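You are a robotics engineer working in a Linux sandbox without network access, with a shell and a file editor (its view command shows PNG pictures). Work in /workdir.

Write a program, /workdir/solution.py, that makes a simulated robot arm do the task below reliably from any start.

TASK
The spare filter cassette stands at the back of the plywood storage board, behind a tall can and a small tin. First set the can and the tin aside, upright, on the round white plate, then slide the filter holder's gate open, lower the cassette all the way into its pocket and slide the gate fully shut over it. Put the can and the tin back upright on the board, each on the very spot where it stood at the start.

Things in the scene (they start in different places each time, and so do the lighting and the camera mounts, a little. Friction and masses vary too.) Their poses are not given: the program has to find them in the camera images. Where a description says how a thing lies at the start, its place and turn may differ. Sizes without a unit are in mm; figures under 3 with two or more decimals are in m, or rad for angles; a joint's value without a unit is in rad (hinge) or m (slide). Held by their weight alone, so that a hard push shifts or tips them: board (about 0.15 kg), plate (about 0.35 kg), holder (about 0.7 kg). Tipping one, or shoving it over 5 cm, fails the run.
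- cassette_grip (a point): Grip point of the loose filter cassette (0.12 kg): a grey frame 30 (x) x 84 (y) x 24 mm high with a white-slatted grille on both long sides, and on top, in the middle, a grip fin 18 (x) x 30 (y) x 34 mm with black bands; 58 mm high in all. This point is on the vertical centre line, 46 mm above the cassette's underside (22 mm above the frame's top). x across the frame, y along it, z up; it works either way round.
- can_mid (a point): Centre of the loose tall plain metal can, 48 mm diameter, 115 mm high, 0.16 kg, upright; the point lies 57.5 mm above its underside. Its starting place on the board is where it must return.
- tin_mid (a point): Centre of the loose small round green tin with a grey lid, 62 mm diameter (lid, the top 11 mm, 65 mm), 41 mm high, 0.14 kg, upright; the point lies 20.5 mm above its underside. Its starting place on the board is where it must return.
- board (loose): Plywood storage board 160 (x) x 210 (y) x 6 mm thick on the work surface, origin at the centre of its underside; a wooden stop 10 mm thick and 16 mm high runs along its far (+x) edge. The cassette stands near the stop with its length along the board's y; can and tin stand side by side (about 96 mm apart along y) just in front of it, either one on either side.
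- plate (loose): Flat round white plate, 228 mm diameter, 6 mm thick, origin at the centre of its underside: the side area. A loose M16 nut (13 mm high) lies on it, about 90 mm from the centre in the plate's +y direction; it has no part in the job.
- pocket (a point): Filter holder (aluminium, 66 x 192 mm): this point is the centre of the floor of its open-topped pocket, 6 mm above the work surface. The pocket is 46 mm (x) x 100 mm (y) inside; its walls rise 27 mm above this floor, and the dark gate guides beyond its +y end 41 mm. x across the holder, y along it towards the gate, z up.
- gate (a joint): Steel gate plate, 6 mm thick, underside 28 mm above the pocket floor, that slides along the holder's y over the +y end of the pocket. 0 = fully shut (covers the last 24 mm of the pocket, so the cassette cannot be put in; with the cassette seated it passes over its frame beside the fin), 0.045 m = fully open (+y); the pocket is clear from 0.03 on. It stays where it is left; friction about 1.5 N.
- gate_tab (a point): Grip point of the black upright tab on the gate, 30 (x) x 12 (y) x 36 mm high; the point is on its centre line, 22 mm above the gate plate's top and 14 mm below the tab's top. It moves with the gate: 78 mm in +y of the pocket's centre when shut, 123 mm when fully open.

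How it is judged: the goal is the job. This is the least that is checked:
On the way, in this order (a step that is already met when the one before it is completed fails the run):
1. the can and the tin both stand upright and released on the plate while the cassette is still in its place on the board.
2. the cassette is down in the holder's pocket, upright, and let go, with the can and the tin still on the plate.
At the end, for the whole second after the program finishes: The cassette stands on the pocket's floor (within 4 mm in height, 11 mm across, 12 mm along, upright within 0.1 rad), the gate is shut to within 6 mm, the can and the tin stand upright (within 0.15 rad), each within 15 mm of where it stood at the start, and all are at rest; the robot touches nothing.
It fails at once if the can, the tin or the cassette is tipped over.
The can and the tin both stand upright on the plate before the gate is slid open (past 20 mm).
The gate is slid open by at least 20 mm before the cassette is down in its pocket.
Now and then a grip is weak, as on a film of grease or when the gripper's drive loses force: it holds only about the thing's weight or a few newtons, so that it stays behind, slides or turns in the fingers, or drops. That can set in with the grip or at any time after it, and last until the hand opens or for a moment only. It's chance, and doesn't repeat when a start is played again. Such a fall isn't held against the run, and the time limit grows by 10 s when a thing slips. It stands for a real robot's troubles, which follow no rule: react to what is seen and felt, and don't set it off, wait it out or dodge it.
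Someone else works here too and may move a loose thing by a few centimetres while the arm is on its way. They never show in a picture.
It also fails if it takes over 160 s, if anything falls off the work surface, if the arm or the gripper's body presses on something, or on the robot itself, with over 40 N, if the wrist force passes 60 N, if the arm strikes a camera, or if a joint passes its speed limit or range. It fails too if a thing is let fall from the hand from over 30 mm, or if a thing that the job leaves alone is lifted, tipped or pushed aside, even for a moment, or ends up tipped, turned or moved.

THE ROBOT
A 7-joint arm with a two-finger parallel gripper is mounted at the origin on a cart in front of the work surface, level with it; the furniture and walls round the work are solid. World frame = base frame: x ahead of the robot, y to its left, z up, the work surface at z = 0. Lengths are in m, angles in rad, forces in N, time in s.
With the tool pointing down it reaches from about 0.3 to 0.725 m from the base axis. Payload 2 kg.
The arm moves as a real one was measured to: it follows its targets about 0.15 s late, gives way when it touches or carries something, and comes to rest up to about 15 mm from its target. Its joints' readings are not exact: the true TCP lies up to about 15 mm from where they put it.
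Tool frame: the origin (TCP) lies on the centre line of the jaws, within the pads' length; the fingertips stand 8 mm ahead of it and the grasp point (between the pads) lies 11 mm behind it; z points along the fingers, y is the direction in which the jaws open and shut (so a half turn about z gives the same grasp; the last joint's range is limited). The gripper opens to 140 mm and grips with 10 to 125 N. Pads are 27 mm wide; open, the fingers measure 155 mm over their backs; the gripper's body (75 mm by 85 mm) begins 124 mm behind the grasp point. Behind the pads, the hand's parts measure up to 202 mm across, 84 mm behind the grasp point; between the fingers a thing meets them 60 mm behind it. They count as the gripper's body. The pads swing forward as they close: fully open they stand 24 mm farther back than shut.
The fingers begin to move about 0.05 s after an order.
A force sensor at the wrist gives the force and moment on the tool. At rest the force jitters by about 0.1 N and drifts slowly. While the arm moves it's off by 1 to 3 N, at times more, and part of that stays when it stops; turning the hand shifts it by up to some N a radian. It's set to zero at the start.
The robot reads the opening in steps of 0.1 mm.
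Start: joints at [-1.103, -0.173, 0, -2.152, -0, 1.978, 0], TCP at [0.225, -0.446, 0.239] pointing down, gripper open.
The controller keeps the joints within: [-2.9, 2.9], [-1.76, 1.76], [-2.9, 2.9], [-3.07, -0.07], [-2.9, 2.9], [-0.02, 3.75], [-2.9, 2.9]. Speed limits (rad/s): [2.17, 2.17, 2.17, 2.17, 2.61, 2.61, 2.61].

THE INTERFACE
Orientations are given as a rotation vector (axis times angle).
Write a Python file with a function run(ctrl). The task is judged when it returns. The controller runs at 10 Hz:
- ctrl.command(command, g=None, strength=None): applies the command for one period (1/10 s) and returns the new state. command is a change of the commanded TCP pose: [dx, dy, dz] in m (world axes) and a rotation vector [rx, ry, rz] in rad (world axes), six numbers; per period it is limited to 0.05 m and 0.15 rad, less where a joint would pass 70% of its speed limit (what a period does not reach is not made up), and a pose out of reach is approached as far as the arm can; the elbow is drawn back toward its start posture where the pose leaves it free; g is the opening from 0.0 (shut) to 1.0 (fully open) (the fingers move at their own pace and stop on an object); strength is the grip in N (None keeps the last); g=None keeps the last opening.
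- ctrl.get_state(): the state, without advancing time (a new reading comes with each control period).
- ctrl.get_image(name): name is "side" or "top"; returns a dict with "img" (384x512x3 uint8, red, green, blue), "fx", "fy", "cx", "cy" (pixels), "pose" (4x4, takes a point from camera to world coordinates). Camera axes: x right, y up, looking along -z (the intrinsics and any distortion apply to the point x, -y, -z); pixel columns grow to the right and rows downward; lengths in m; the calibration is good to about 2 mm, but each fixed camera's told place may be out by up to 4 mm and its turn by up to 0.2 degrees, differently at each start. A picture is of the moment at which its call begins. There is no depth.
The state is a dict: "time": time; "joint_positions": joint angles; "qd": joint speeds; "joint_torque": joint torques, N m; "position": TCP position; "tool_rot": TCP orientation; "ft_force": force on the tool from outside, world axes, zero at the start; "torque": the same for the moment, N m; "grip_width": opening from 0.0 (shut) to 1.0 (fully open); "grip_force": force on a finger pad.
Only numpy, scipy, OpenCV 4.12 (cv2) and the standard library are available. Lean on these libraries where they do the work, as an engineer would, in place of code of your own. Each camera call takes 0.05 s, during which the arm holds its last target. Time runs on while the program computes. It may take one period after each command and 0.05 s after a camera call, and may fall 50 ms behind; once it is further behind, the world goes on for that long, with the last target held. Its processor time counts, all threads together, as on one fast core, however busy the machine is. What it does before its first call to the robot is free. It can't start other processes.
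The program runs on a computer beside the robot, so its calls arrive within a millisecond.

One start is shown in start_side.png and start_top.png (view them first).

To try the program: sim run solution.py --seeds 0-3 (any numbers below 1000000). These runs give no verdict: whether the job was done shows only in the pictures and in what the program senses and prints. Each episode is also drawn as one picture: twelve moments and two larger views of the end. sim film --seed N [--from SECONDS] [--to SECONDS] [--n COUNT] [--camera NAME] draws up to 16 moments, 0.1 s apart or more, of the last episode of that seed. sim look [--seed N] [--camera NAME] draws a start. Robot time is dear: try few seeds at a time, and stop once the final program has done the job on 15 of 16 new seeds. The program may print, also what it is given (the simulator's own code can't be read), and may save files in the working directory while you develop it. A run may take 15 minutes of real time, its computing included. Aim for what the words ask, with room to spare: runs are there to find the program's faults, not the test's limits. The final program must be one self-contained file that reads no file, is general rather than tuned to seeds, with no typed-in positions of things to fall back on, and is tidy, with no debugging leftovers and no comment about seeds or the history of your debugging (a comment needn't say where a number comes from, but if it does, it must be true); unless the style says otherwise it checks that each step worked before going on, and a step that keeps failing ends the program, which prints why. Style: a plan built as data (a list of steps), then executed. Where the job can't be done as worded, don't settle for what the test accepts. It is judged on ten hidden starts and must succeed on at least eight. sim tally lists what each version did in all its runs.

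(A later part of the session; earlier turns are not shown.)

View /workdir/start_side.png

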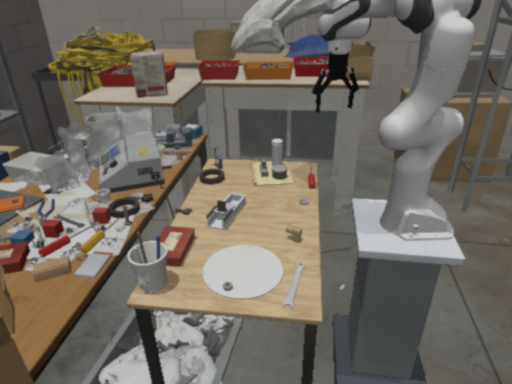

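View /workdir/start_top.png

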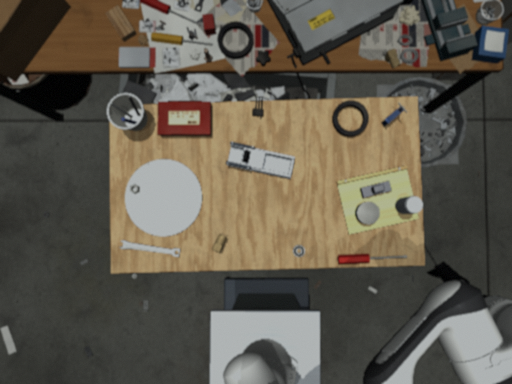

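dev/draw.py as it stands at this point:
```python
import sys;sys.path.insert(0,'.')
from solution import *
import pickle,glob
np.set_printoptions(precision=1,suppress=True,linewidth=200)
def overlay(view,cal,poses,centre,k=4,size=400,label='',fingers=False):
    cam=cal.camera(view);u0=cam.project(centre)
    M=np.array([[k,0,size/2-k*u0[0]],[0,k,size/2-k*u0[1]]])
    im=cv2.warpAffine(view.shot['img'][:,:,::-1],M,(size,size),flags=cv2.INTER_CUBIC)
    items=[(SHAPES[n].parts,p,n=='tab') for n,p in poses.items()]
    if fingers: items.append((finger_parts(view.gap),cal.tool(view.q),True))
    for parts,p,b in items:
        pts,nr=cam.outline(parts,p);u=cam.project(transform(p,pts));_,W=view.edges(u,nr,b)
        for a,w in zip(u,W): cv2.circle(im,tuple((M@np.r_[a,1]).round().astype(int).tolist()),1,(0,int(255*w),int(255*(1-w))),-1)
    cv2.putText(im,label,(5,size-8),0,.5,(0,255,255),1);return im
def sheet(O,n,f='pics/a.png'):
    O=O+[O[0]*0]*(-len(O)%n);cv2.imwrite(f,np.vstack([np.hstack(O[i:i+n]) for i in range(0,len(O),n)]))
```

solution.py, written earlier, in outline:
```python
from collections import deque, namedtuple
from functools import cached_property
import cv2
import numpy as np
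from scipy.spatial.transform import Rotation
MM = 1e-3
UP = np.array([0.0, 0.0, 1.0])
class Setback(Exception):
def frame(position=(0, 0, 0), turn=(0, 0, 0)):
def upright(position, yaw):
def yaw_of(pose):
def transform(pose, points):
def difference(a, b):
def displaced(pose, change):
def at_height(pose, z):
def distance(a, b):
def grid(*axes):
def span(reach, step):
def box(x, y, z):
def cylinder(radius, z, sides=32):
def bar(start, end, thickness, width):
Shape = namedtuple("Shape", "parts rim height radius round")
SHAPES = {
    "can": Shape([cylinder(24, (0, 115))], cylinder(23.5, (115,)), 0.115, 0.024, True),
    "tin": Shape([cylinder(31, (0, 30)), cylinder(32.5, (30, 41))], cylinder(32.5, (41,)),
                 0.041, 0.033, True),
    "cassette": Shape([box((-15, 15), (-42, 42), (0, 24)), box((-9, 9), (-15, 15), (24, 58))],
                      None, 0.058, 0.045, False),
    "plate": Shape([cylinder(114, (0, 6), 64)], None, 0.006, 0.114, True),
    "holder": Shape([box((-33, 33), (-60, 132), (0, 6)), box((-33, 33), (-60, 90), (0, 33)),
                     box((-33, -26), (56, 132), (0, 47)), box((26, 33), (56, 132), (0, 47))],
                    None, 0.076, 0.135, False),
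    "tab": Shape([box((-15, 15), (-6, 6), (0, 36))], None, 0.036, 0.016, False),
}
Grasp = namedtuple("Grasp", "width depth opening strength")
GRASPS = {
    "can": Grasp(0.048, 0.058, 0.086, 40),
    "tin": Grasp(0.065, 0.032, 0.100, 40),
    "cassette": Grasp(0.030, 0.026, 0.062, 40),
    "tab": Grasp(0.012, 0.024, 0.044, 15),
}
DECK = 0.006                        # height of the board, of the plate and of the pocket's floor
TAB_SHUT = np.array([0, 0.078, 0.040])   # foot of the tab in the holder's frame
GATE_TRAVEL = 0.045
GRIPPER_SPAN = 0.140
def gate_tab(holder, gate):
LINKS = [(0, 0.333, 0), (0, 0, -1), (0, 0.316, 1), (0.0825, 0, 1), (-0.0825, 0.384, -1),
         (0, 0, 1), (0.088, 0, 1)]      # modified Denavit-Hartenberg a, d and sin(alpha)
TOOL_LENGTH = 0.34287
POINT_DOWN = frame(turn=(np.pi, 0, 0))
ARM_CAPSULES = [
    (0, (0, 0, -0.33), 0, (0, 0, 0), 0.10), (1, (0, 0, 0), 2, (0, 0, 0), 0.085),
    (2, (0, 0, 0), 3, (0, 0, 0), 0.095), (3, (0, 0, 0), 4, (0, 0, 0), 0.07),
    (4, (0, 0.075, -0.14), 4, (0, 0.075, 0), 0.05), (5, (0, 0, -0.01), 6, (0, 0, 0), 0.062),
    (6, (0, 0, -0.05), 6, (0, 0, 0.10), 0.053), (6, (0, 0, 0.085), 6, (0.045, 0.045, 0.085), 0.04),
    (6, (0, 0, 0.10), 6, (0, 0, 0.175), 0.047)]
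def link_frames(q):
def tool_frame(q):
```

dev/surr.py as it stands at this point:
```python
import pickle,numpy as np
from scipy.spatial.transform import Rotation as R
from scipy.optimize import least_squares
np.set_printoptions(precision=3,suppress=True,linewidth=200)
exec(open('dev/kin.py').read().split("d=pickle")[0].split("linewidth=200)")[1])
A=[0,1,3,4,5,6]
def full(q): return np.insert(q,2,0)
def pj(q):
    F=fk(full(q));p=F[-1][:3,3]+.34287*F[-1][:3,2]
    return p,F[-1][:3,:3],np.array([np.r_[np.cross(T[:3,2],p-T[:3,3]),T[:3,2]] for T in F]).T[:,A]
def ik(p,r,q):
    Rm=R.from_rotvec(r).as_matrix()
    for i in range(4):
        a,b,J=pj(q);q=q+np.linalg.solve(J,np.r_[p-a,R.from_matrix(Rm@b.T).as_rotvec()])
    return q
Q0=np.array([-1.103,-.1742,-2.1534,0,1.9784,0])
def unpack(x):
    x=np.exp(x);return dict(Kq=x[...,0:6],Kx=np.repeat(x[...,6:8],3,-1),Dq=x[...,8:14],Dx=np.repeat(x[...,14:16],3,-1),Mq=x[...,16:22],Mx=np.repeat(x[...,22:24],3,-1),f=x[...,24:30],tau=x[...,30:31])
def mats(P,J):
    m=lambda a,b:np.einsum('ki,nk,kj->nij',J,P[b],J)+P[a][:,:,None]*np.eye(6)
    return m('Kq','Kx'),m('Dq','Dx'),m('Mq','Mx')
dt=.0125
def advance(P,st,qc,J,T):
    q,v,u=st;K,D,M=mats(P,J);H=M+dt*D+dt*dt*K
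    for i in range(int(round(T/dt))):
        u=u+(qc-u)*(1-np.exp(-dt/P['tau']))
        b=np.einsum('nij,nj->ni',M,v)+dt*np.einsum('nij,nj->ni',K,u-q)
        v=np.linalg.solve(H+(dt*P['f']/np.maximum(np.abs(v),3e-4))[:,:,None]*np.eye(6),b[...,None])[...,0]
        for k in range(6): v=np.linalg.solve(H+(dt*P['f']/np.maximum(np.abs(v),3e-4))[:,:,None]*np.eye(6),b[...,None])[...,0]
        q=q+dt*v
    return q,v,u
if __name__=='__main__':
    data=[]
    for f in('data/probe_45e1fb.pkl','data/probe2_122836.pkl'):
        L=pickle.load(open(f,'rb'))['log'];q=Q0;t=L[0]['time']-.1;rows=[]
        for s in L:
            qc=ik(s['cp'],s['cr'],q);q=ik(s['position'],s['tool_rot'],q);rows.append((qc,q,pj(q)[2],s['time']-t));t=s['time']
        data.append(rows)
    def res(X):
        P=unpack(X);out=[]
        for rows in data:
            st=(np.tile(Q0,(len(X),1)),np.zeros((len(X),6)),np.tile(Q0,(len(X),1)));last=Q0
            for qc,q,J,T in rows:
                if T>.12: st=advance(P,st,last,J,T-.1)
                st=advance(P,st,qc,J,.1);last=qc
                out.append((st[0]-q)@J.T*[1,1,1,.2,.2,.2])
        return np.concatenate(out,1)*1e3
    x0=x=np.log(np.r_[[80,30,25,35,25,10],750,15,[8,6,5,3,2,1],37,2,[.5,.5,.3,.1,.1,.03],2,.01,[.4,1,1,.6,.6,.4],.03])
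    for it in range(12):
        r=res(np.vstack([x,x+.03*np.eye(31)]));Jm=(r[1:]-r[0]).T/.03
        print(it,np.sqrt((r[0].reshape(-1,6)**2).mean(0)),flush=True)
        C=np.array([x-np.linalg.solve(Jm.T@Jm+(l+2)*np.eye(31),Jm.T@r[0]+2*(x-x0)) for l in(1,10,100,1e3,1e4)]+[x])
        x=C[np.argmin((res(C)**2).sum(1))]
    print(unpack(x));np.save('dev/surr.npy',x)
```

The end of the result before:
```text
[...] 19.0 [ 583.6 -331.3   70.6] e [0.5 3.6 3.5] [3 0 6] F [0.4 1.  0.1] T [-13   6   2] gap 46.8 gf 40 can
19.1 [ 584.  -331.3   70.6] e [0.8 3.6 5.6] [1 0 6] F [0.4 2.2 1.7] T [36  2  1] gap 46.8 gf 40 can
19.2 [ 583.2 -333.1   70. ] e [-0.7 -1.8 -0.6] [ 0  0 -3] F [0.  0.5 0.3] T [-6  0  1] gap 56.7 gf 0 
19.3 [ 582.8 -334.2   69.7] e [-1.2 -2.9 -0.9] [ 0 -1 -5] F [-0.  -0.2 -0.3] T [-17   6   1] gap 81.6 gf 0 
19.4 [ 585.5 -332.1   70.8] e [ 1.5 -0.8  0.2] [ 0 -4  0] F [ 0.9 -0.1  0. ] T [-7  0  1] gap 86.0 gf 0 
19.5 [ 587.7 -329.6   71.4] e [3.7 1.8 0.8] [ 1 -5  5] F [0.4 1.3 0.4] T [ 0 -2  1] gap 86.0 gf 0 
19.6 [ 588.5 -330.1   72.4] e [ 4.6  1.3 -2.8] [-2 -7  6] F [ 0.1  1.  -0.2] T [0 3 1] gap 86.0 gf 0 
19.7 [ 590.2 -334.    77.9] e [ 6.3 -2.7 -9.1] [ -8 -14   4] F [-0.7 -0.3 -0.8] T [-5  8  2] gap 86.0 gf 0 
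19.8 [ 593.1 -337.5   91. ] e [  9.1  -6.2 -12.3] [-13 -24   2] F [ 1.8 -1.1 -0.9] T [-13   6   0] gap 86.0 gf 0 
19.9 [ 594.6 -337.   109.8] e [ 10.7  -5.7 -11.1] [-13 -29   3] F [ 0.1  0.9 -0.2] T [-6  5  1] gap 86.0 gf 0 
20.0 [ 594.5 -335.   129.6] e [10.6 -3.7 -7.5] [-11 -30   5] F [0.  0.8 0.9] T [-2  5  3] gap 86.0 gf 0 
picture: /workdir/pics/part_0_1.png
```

```bash
cd /workdir; cat > dev/t8.py <<'E'
import sys;sys.path.insert(0,'dev')
from draw import *
d=pickle.load(open(f'data/run_{sys.argv[1]}.pkl','rb'));O=[]
t0,t1=map(float,sys.argv[3:5]);c=d['homes'][sys.argv[2]][:3,3]+[0,.04,.03]
for n,im,st in d['shots']:
    if t0<=st['time']<=t1: O.append(overlay(View(n,im,st),Calibration(),{},c,k=4,size=440,label='%.1f'%st['time']))
sheet(O,4)
E
python3 dev/t8.py 45e1fb holder 40 62
```

View /workdir/pics/a.png

View /workdir/pics/part_0_1.png

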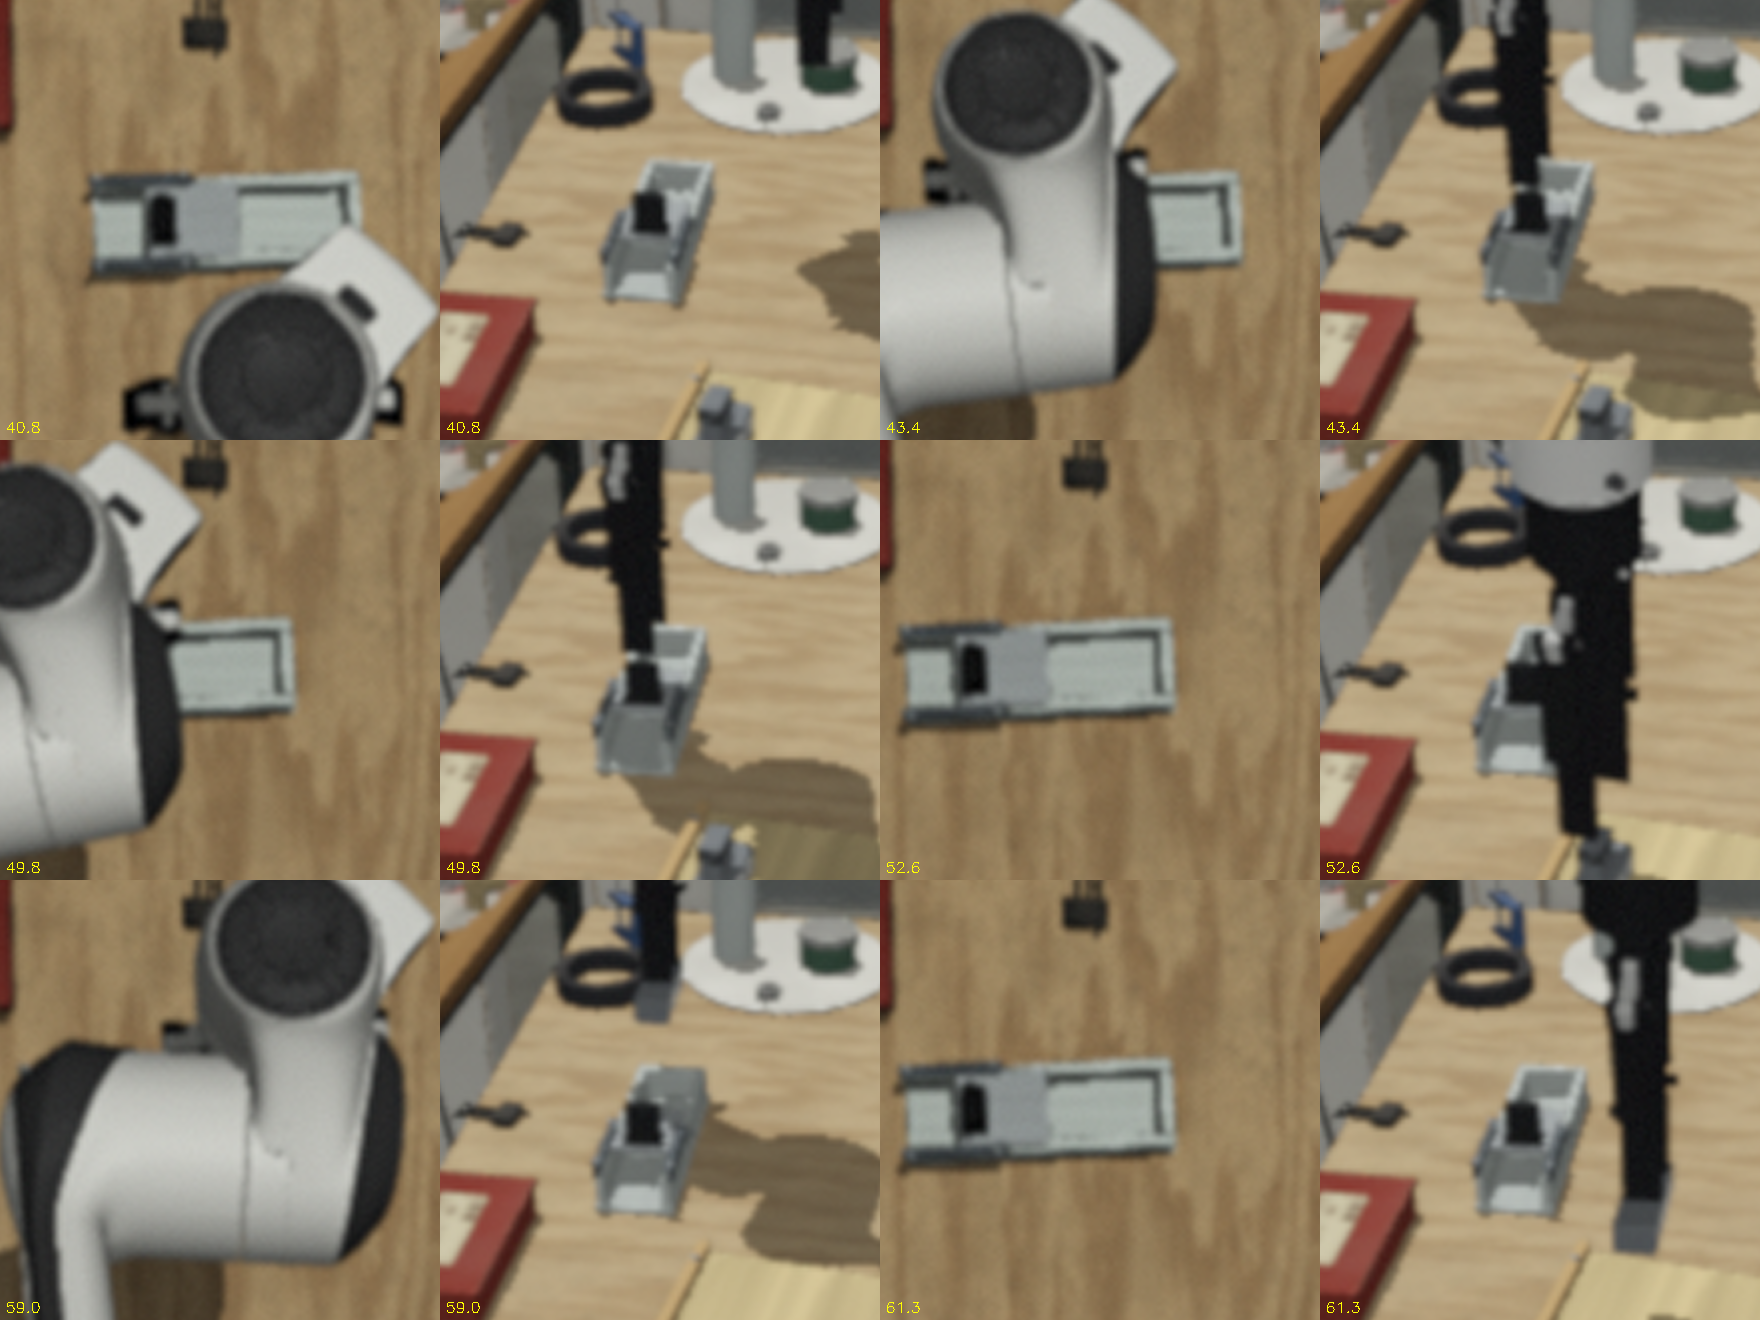

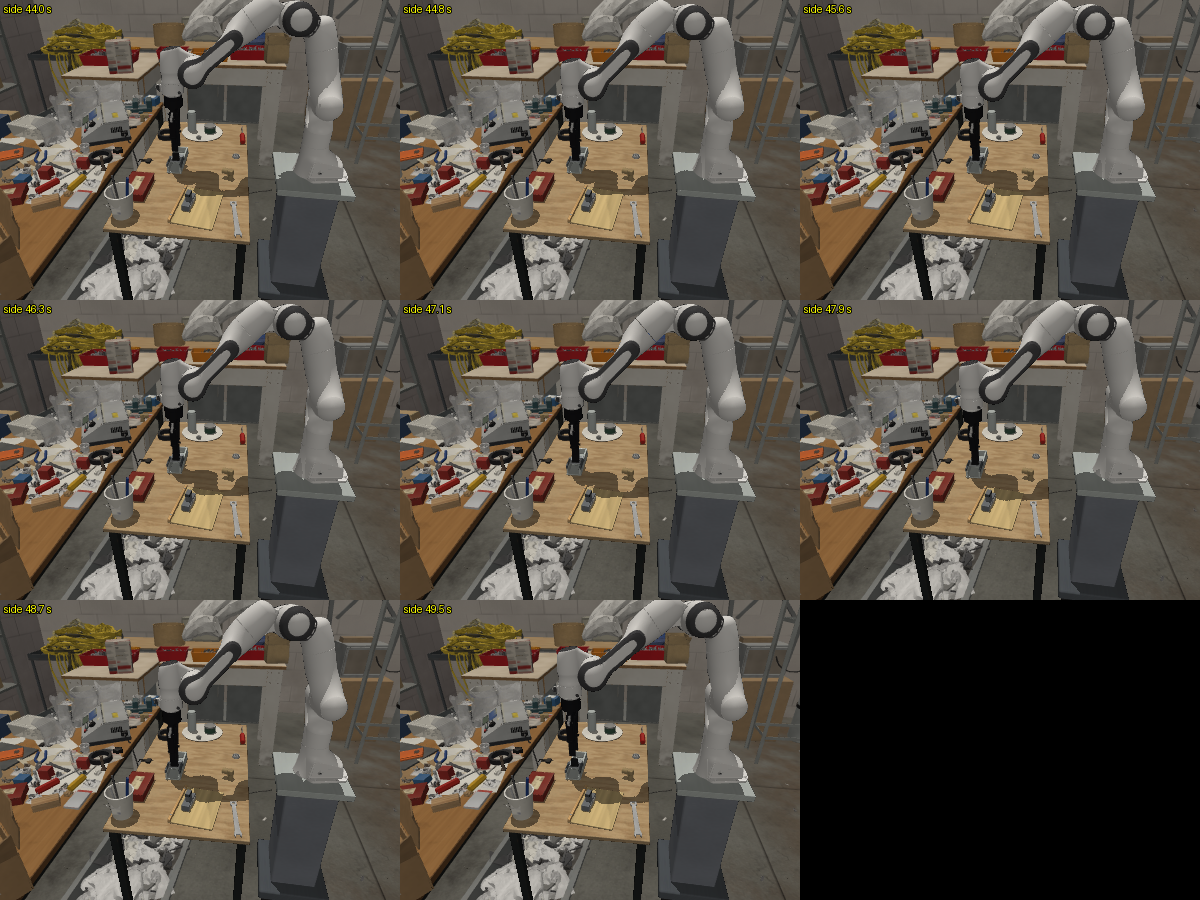

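```bash
cd /workdir; cat > dev/t9.py <<'E'
import sys;sys.path.insert(0,'dev')
from draw import *
d=pickle.load(open(f'data/run_{sys.argv[1]}.pkl','rb'));O=[]
for n,im,st in d['shots'][2:]:
    v=View(n,im,st);f=[f for f in d['fits'] if f['t']>=st['time']-1e-6 and f['t']>3][0];cal=Calibration();cal.errors=f['err']
    cam=cal.camera(v);T=cal.tool(v.q);p,nr=cam.outline(finger_parts(v.gap),T);u=cam.project(transform(T,p));k=sample(v.arm_mask(cam),u)==0
    if k.sum()<40: continue
    u,nr,p=u[k],nr[k],p[k];sh=np.zeros(2)
    for i in range(5):
        t,w=v.edges(u+sh,nr,True);sh+=np.linalg.solve((nr.T*w)@nr+np.eye(2),(nr.T*w)@(t-((u+sh)*nr).sum(1)))
    mm=np.linalg.norm(cam.place-T[:3,3])/cam.focal[0]*1e3
    print('%.1f'%st['time'],n,T[:3,3]*1e3,'gap %.0f'%(v.gap*1e3),'res mm',sh*mm,'q %.2f'%w.mean(),cal.errors*1e3)
E
python3 dev/t9.py 45e1fb
cat > dev/t10.py <<'E'
import sys;sys.path.insert(0,'dev')
from draw import *
d=pickle.load(open(f'data/run_{sys.argv[1]}.pkl','rb'));O=[]
for f in d['fits']:
    if round(f['t'],1) in (8.6,15.8,26.1,33.6,52.6,64.0) and f['name'] not in('plate','holder') and len(f['fr'])!=3 or round(f['t'],1)==52.6:
        cal=Calibration();cal.errors=f['err'];v=View(*d['shots'][f['views'][-1]])
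        O.append(overlay(v,cal,{f['name']:f['start']},f['start'][:3,3]+[0,0,.08],k=7,size=600,fingers=True))
sheet(O,3)
E
python3 dev/t10.py 45e1fb
```

View /workdir/pics/a.png

```text
2.9 top [ 438.3 -272.9  166.5] gap 140 res mm [-0.5 -0.9] q 0.75 [ 4.5  1.5  4.2 -4.5  3.3 -8.1 -6.6 -3.6  4.8  0.2 -2.6  4.2 -0.1  0.9  1.4  1.6]
2.9 side [ 438.3 -272.9  166.5] gap 140 res mm [0.8 0.6] q 0.83 [ 4.5  1.5  4.2 -4.5  3.3 -8.1 -6.6 -3.6  4.8  0.2 -2.6  4.2 -0.1  0.9  1.4  1.6]
5.6 top [440.3 297.3 169.1] gap 140 res mm [-0.2  0.2] q 0.77 [ 4.5  1.5  4.2 -4.5  3.3 -8.1 -6.6 -3.6  4.8  0.2 -2.6  4.2 -0.1  0.9  1.4  1.6]
5.6 side [440.3 297.3 169.1] gap 140 res mm [-0.1 -0.5] q 0.75 [ 4.5  1.5  4.2 -4.5  3.3 -8.1 -6.6 -3.6  4.8  0.2 -2.6  4.2 -0.1  0.9  1.4  1.6]
8.6 top [410.5 265.4 149.1] gap 86 res mm [1.  0.3] q 0.54 [  4.3   2.2   5.1  -4.4   0.8  -9.2 -11.5  -3.2   4.    0.2  -2.8   4.1  -0.    1.    1.2   1.7]
8.6 side [410.5 265.4 149.1] gap 86 res mm [-0.2  0. ] q 0.82 [  4.3   2.2   5.1  -4.4   0.8  -9.2 -11.5  -3.2   4.    0.2  -2.8   4.1  -0.    1.    1.2   1.7]
15.8 side [ 583.9 -335.5  168.6] gap 47 res mm [-2.   1.8] q 0.70 [  4.3   2.2   5.1  -4.4   0.8  -9.2 -11.5  -3.2   4.    0.2  -2.8   4.1  -0.    1.    1.2   1.7]
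20.5 side [ 581.8 -330.1  151. ] gap 86 res mm [-0.8  1.8] q 0.87 [  4.3   2.2   5.1  -4.4   0.8  -9.2 -11.5  -3.2   4.    0.2  -2.8   4.1  -0.    1.    1.2   1.7]
22.8 side [450.5 -17.  198.2] gap 86 res mm [-0.6  0.4] q 0.74 [  4.3   2.2   5.1  -4.4   0.8  -9.2 -11.5  -3.2   4.    0.2  -2.8   4.1  -0.    1.    1.2   1.7]
26.1 top [426.3 360.3  72.3] gap 100 res mm [1.5 0.5] q 0.55 [  4.2   1.2   3.7  -4.1   4.9 -12.1 -12.9  -2.7   4.2   0.2  -2.9   4.5   0.5   1.    1.4   1.8]
26.1 side [426.3 360.3  72.3] gap 100 res mm [-0.3 -0.8] q 0.81 [  4.2   1.2   3.7  -4.1   4.9 -12.1 -12.9  -2.7   4.2   0.2  -2.9   4.5   0.5   1.    1.4   1.8]
33.6 side [ 477.6 -329.6  117.1] gap 63 res mm [-1.2  5.6] q 0.75 [  4.2   1.2   3.7  -4.1   4.9 -12.1 -12.9  -2.7   4.2   0.2  -2.9   4.5   0.5   1.    1.4   1.8]
38.2 side [ 477.3 -322.6   76.5] gap 100 res mm [0.4 1.2] q 0.72 [  4.2   1.2   3.7  -4.1   4.9 -12.1 -12.9  -2.7   4.2   0.2  -2.9   4.5   0.5   1.    1.4   1.8]
40.8 side [450.6  -9.3 198.7] gap 100 res mm [-0.3  1.1] q 0.74 [  4.2   1.2   3.7  -4.1   4.9 -12.1 -12.9  -2.7   4.2   0.2  -2.9   4.5   0.5   1.    1.4   1.8]
43.4 side [588.   53.  105.1] gap 44 res mm [-0.  -0.7] q 0.75 [  4.2   1.    3.7  -4.1   4.8 -12.2 -12.8  -2.7   4.2   0.2  -2.9   4.6   0.6   1.1   1.4   1.8]
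49.8 side [581.6 102.5 108.3] gap 44 res mm [0.1 0. ] q 0.79 [  4.2   1.    3.7  -4.1   4.8 -12.2 -12.8  -2.7   4.2   0.2  -2.9   4.6   0.6   1.1   1.4   1.8]
52.6 top [483.9 308.8  94.4] gap 62 res mm [ 0.4 -1.8] q 0.82 [  5.2   0.6   2.   -4.1   5.9 -13.3 -14.6  -2.4   4.2   0.2  -2.6   4.7   0.6   1.1   1.6   1.7]
52.6 side [483.9 308.8  94.4] gap 62 res mm [-0.5 -1.4] q 0.74 [  5.2   0.6   2.   -4.1   5.9 -13.3 -14.6  -2.4   4.2   0.2  -2.6   4.7   0.6   1.1   1.6   1.7]
59.0 side [592.7 -17.  144.5] gap 28 res mm [0.1 1.4] q 0.76 [  5.2   0.6   2.   -4.1   5.9 -13.3 -14.6  -2.4   4.2   0.2  -2.6   4.7   0.6   1.1   1.6   1.7]
61.3 side [451.7 293.7 144.8] gap 28 res mm [1.1 2.2] q 0.75 [  5.2   0.6   2.   -4.1   5.9 -13.3 -14.6  -2.4   4.2   0.2  -2.6   4.7   0.6   1.1   1.6   1.7]
64.0 side [587.   28.6 144.8] gap 28 res mm [-0.   1.1] q 0.73 [  5.2   0.6   2.   -4.1   5.9 -13.3 -14.6  -2.4   4.2   0.2  -2.6   4.7   0.6   1.1   1.6   1.7]
67.7 side [580.3  28.  147.7] gap 28 res mm [-0.8  1.5] q 0.71 [  5.2   0.6   2.   -4.1   5.9 -13.3 -14.6  -2.4   4.2   0.2  -2.6   4.7   0.6   1.1   1.6   1.7]
68.3 side [582.4  25.3 149.6] gap 28 res mm [-0.4  2.7] q 0.72 [  5.2   0.6   2.   -4.1   5.9 -13.3 -14.6  -2.4   4.2   0.2  -2.6   4.7   0.6   1.1   1.6   1.7]
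71.5 side [579.4  25.5 147.7] gap 28 res mm [-0.2  1.5] q 0.74 [  5.2   0.6   2.   -4.1   5.9 -13.3 -14.6  -2.4   4.2   0.2  -2.6   4.7   0.6   1.1   1.6   1.7]
71.8 side [580.7  25.8 148.9] gap 28 res mm [-0.4  2. ] q 0.70 [  5.2   0.6   2.   -4.1   5.9 -13.3 -14.6  -2.4   4.2   0.2  -2.6   4.7   0.6   1.1   1.6   1.7]
75.2 side [578.9  25.3 147.7] gap 28 res mm [-0.4  1.5] q 0.75 [  5.2   0.6   2.   -4.1   5.9 -13.3 -14.6  -2.4   4.2   0.2  -2.6   4.7   0.6   1.1   1.6   1.7]
75.5 side [580.2  25.5 148.9] gap 28 res mm [-0.2  1.9] q 0.72 [  5.2   0.6   2.   -4.1   5.9 -13.3 -14.6  -2.4   4.2   0.2  -2.6   4.7   0.6   1.1   1.6   1.7]
```

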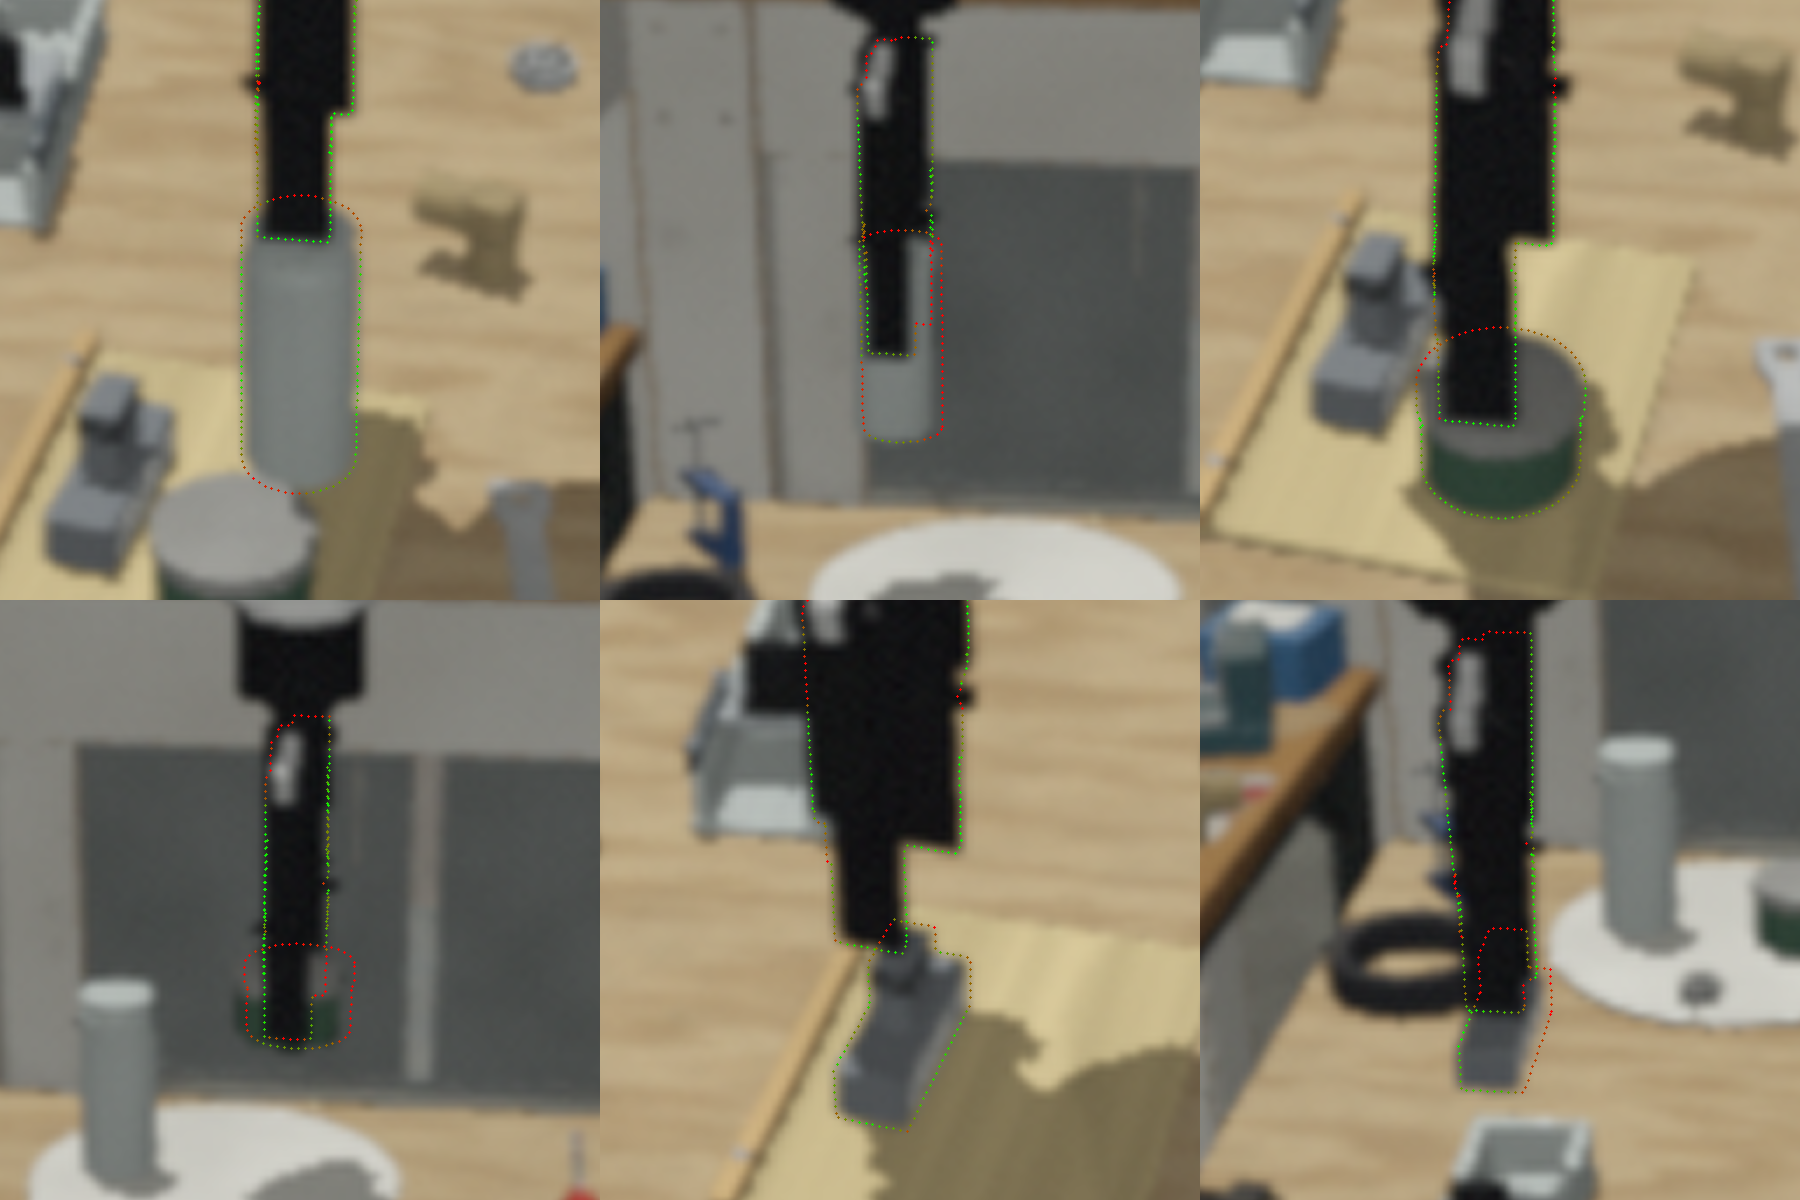

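```bash
cd /workdir; cat > dev/pool.py <<'E'
import sys;sys.path.insert(0,'dev')
from draw import *
import solution as S
eps={}
for f in glob.glob('data/probe*.pkl'):
    eps.setdefault(f[-10:-4],[]).extend([View(n,s[n],s['state']) for s in pickle.load(open(f,'rb'))['shots'] for n in('top','side')])
for f in glob.glob('data/run_*.pkl'):
    d=pickle.load(open(f,'rb'));held={round(s['time'],2) for s in d['log'] if s['held']}
    eps.setdefault(f[-10:-4],[]).extend([View(*s) for s in d['shots'] if round(s[2]['time'],2) not in held])
H=np.zeros((7,7));g=np.zeros(7)
for k,V in eps.items():
    x0=np.zeros(16)
    for it in range(2):
        cal=Calibration();cal.errors[:7]=x0[:7]*(it>0);prior=cal.errors.copy();Scene(cal).survey(*V[:2])
        order=[v for v in V[2:] if v.gap>.13]+[v for v in V[2:] if v.gap<=.13]
        n=sum(cal.sight_fingers(v) for v in sorted(order[:4],key=lambda v:v.name)+order[4:]);x0=cal.errors
    C=np.linalg.inv(cal.information);print(k,n,cal.errors*1e3,np.sqrt(np.diag(C))[:7]*1e3)
    Hk=np.linalg.inv(C[:7,:7]);H+=Hk-np.eye(7)/.01**2;g+=Hk@cal.errors[:7]-prior[:7]/.01**2
H+=np.eye(7)/.01**2
print(np.linalg.solve(H,g)*1e3,np.sqrt(np.diag(np.linalg.inv(H)))*1e3)
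E
python3 dev/pool.py
python3 - <<'E'
s=open('dev/surr.py').read()
s=s.replace("""    for f in('data/probe_45e1fb.pkl','data/probe2_122836.pkl'):
        L=pickle.load(open(f,'rb'))['log'];q=Q0""","""    for f in('data/probe2_122836.pkl','data/run_45e1fb.pkl'):
        L=pickle.load(open(f,'rb'))['log']
        if 'run' in f:
            L=[s for s in L if s['time']<45.5];p,r,_=pj(Q0);r=R.from_matrix(r)
            for s in L:
                p=p+s['u'][:3];r=R.from_rotvec(s['u'][3:])*r;s['cp']=p;s['cr']=r.as_rotvec()
        q=Q0""")
s=s.replace("out.append((st[0]-q)@J.T*[1,1,1,.2,.2,.2])","out.append((st[0]-q)@J.T*[1,1,1,.2,.2,.2]*(1 if np.abs(qc-q).max()<.05 else .4))")
open('dev/surr.py','w').write(s)
E
OMP_NUM_THREADS=1 python3 dev/surr.py | tail -2
```

```text
45e1fb 44 [ 11.1   1.4  -6.7  -4.7  20.4 -13.8 -29.4  -1.8   3.8   0.1  -2.8   4.   -0.3   0.8   1.6   2.1] [6.4 2.  6.  2.3 3.2 2.9 3.5]
122836 21 [  2.1  -9.7   2.2 -15.1  21.7 -10.2 -23.   -3.8   0.3   0.   -7.9  -1.1  -1.3   0.3   1.5  -3.5] [6.6 2.6 6.8 2.4 2.4 3.1 4.1]
e06492 21 [ -0.2  -5.5   3.8 -12.3  21.2 -10.4 -20.8   2.1   2.8  -0.    1.2  -0.1   0.9  -1.4  -0.8  -1.6] [6.6 2.6 6.8 2.4 2.5 3.2 4.2]
[  6.9  -3.   -2.9  -9.8  21.  -10.6 -26.4] [5.1 1.4 5.2 1.4 1.5 1.8 2.2]
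11 [1.236 1.598 1.914 0.923 0.67  0.706]
{'Kq': array([965.909,  18.855,  35.074,  76.541,  40.556,  21.95 ]), 'Kx': array([123.976, 123.976, 123.976,   0.355,   0.355,   0.355]), 'Dq': array([58.616,  2.113,  6.381,  2.815,  4.311,  1.724]), 'Dx': array([1.253, 1.253, 1.253, 0.931, 0.931, 0.931]), 'Mq': array([8.447, 0.336, 0.236, 0.085, 0.397, 0.186]), 'Mx': array([1.291, 1.291, 1.291, 0.008, 0.008, 0.008]), 'f': array([0.022, 0.285, 0.205, 1.175, 1.225, 0.318]), 'tau': array([0.127])}
```

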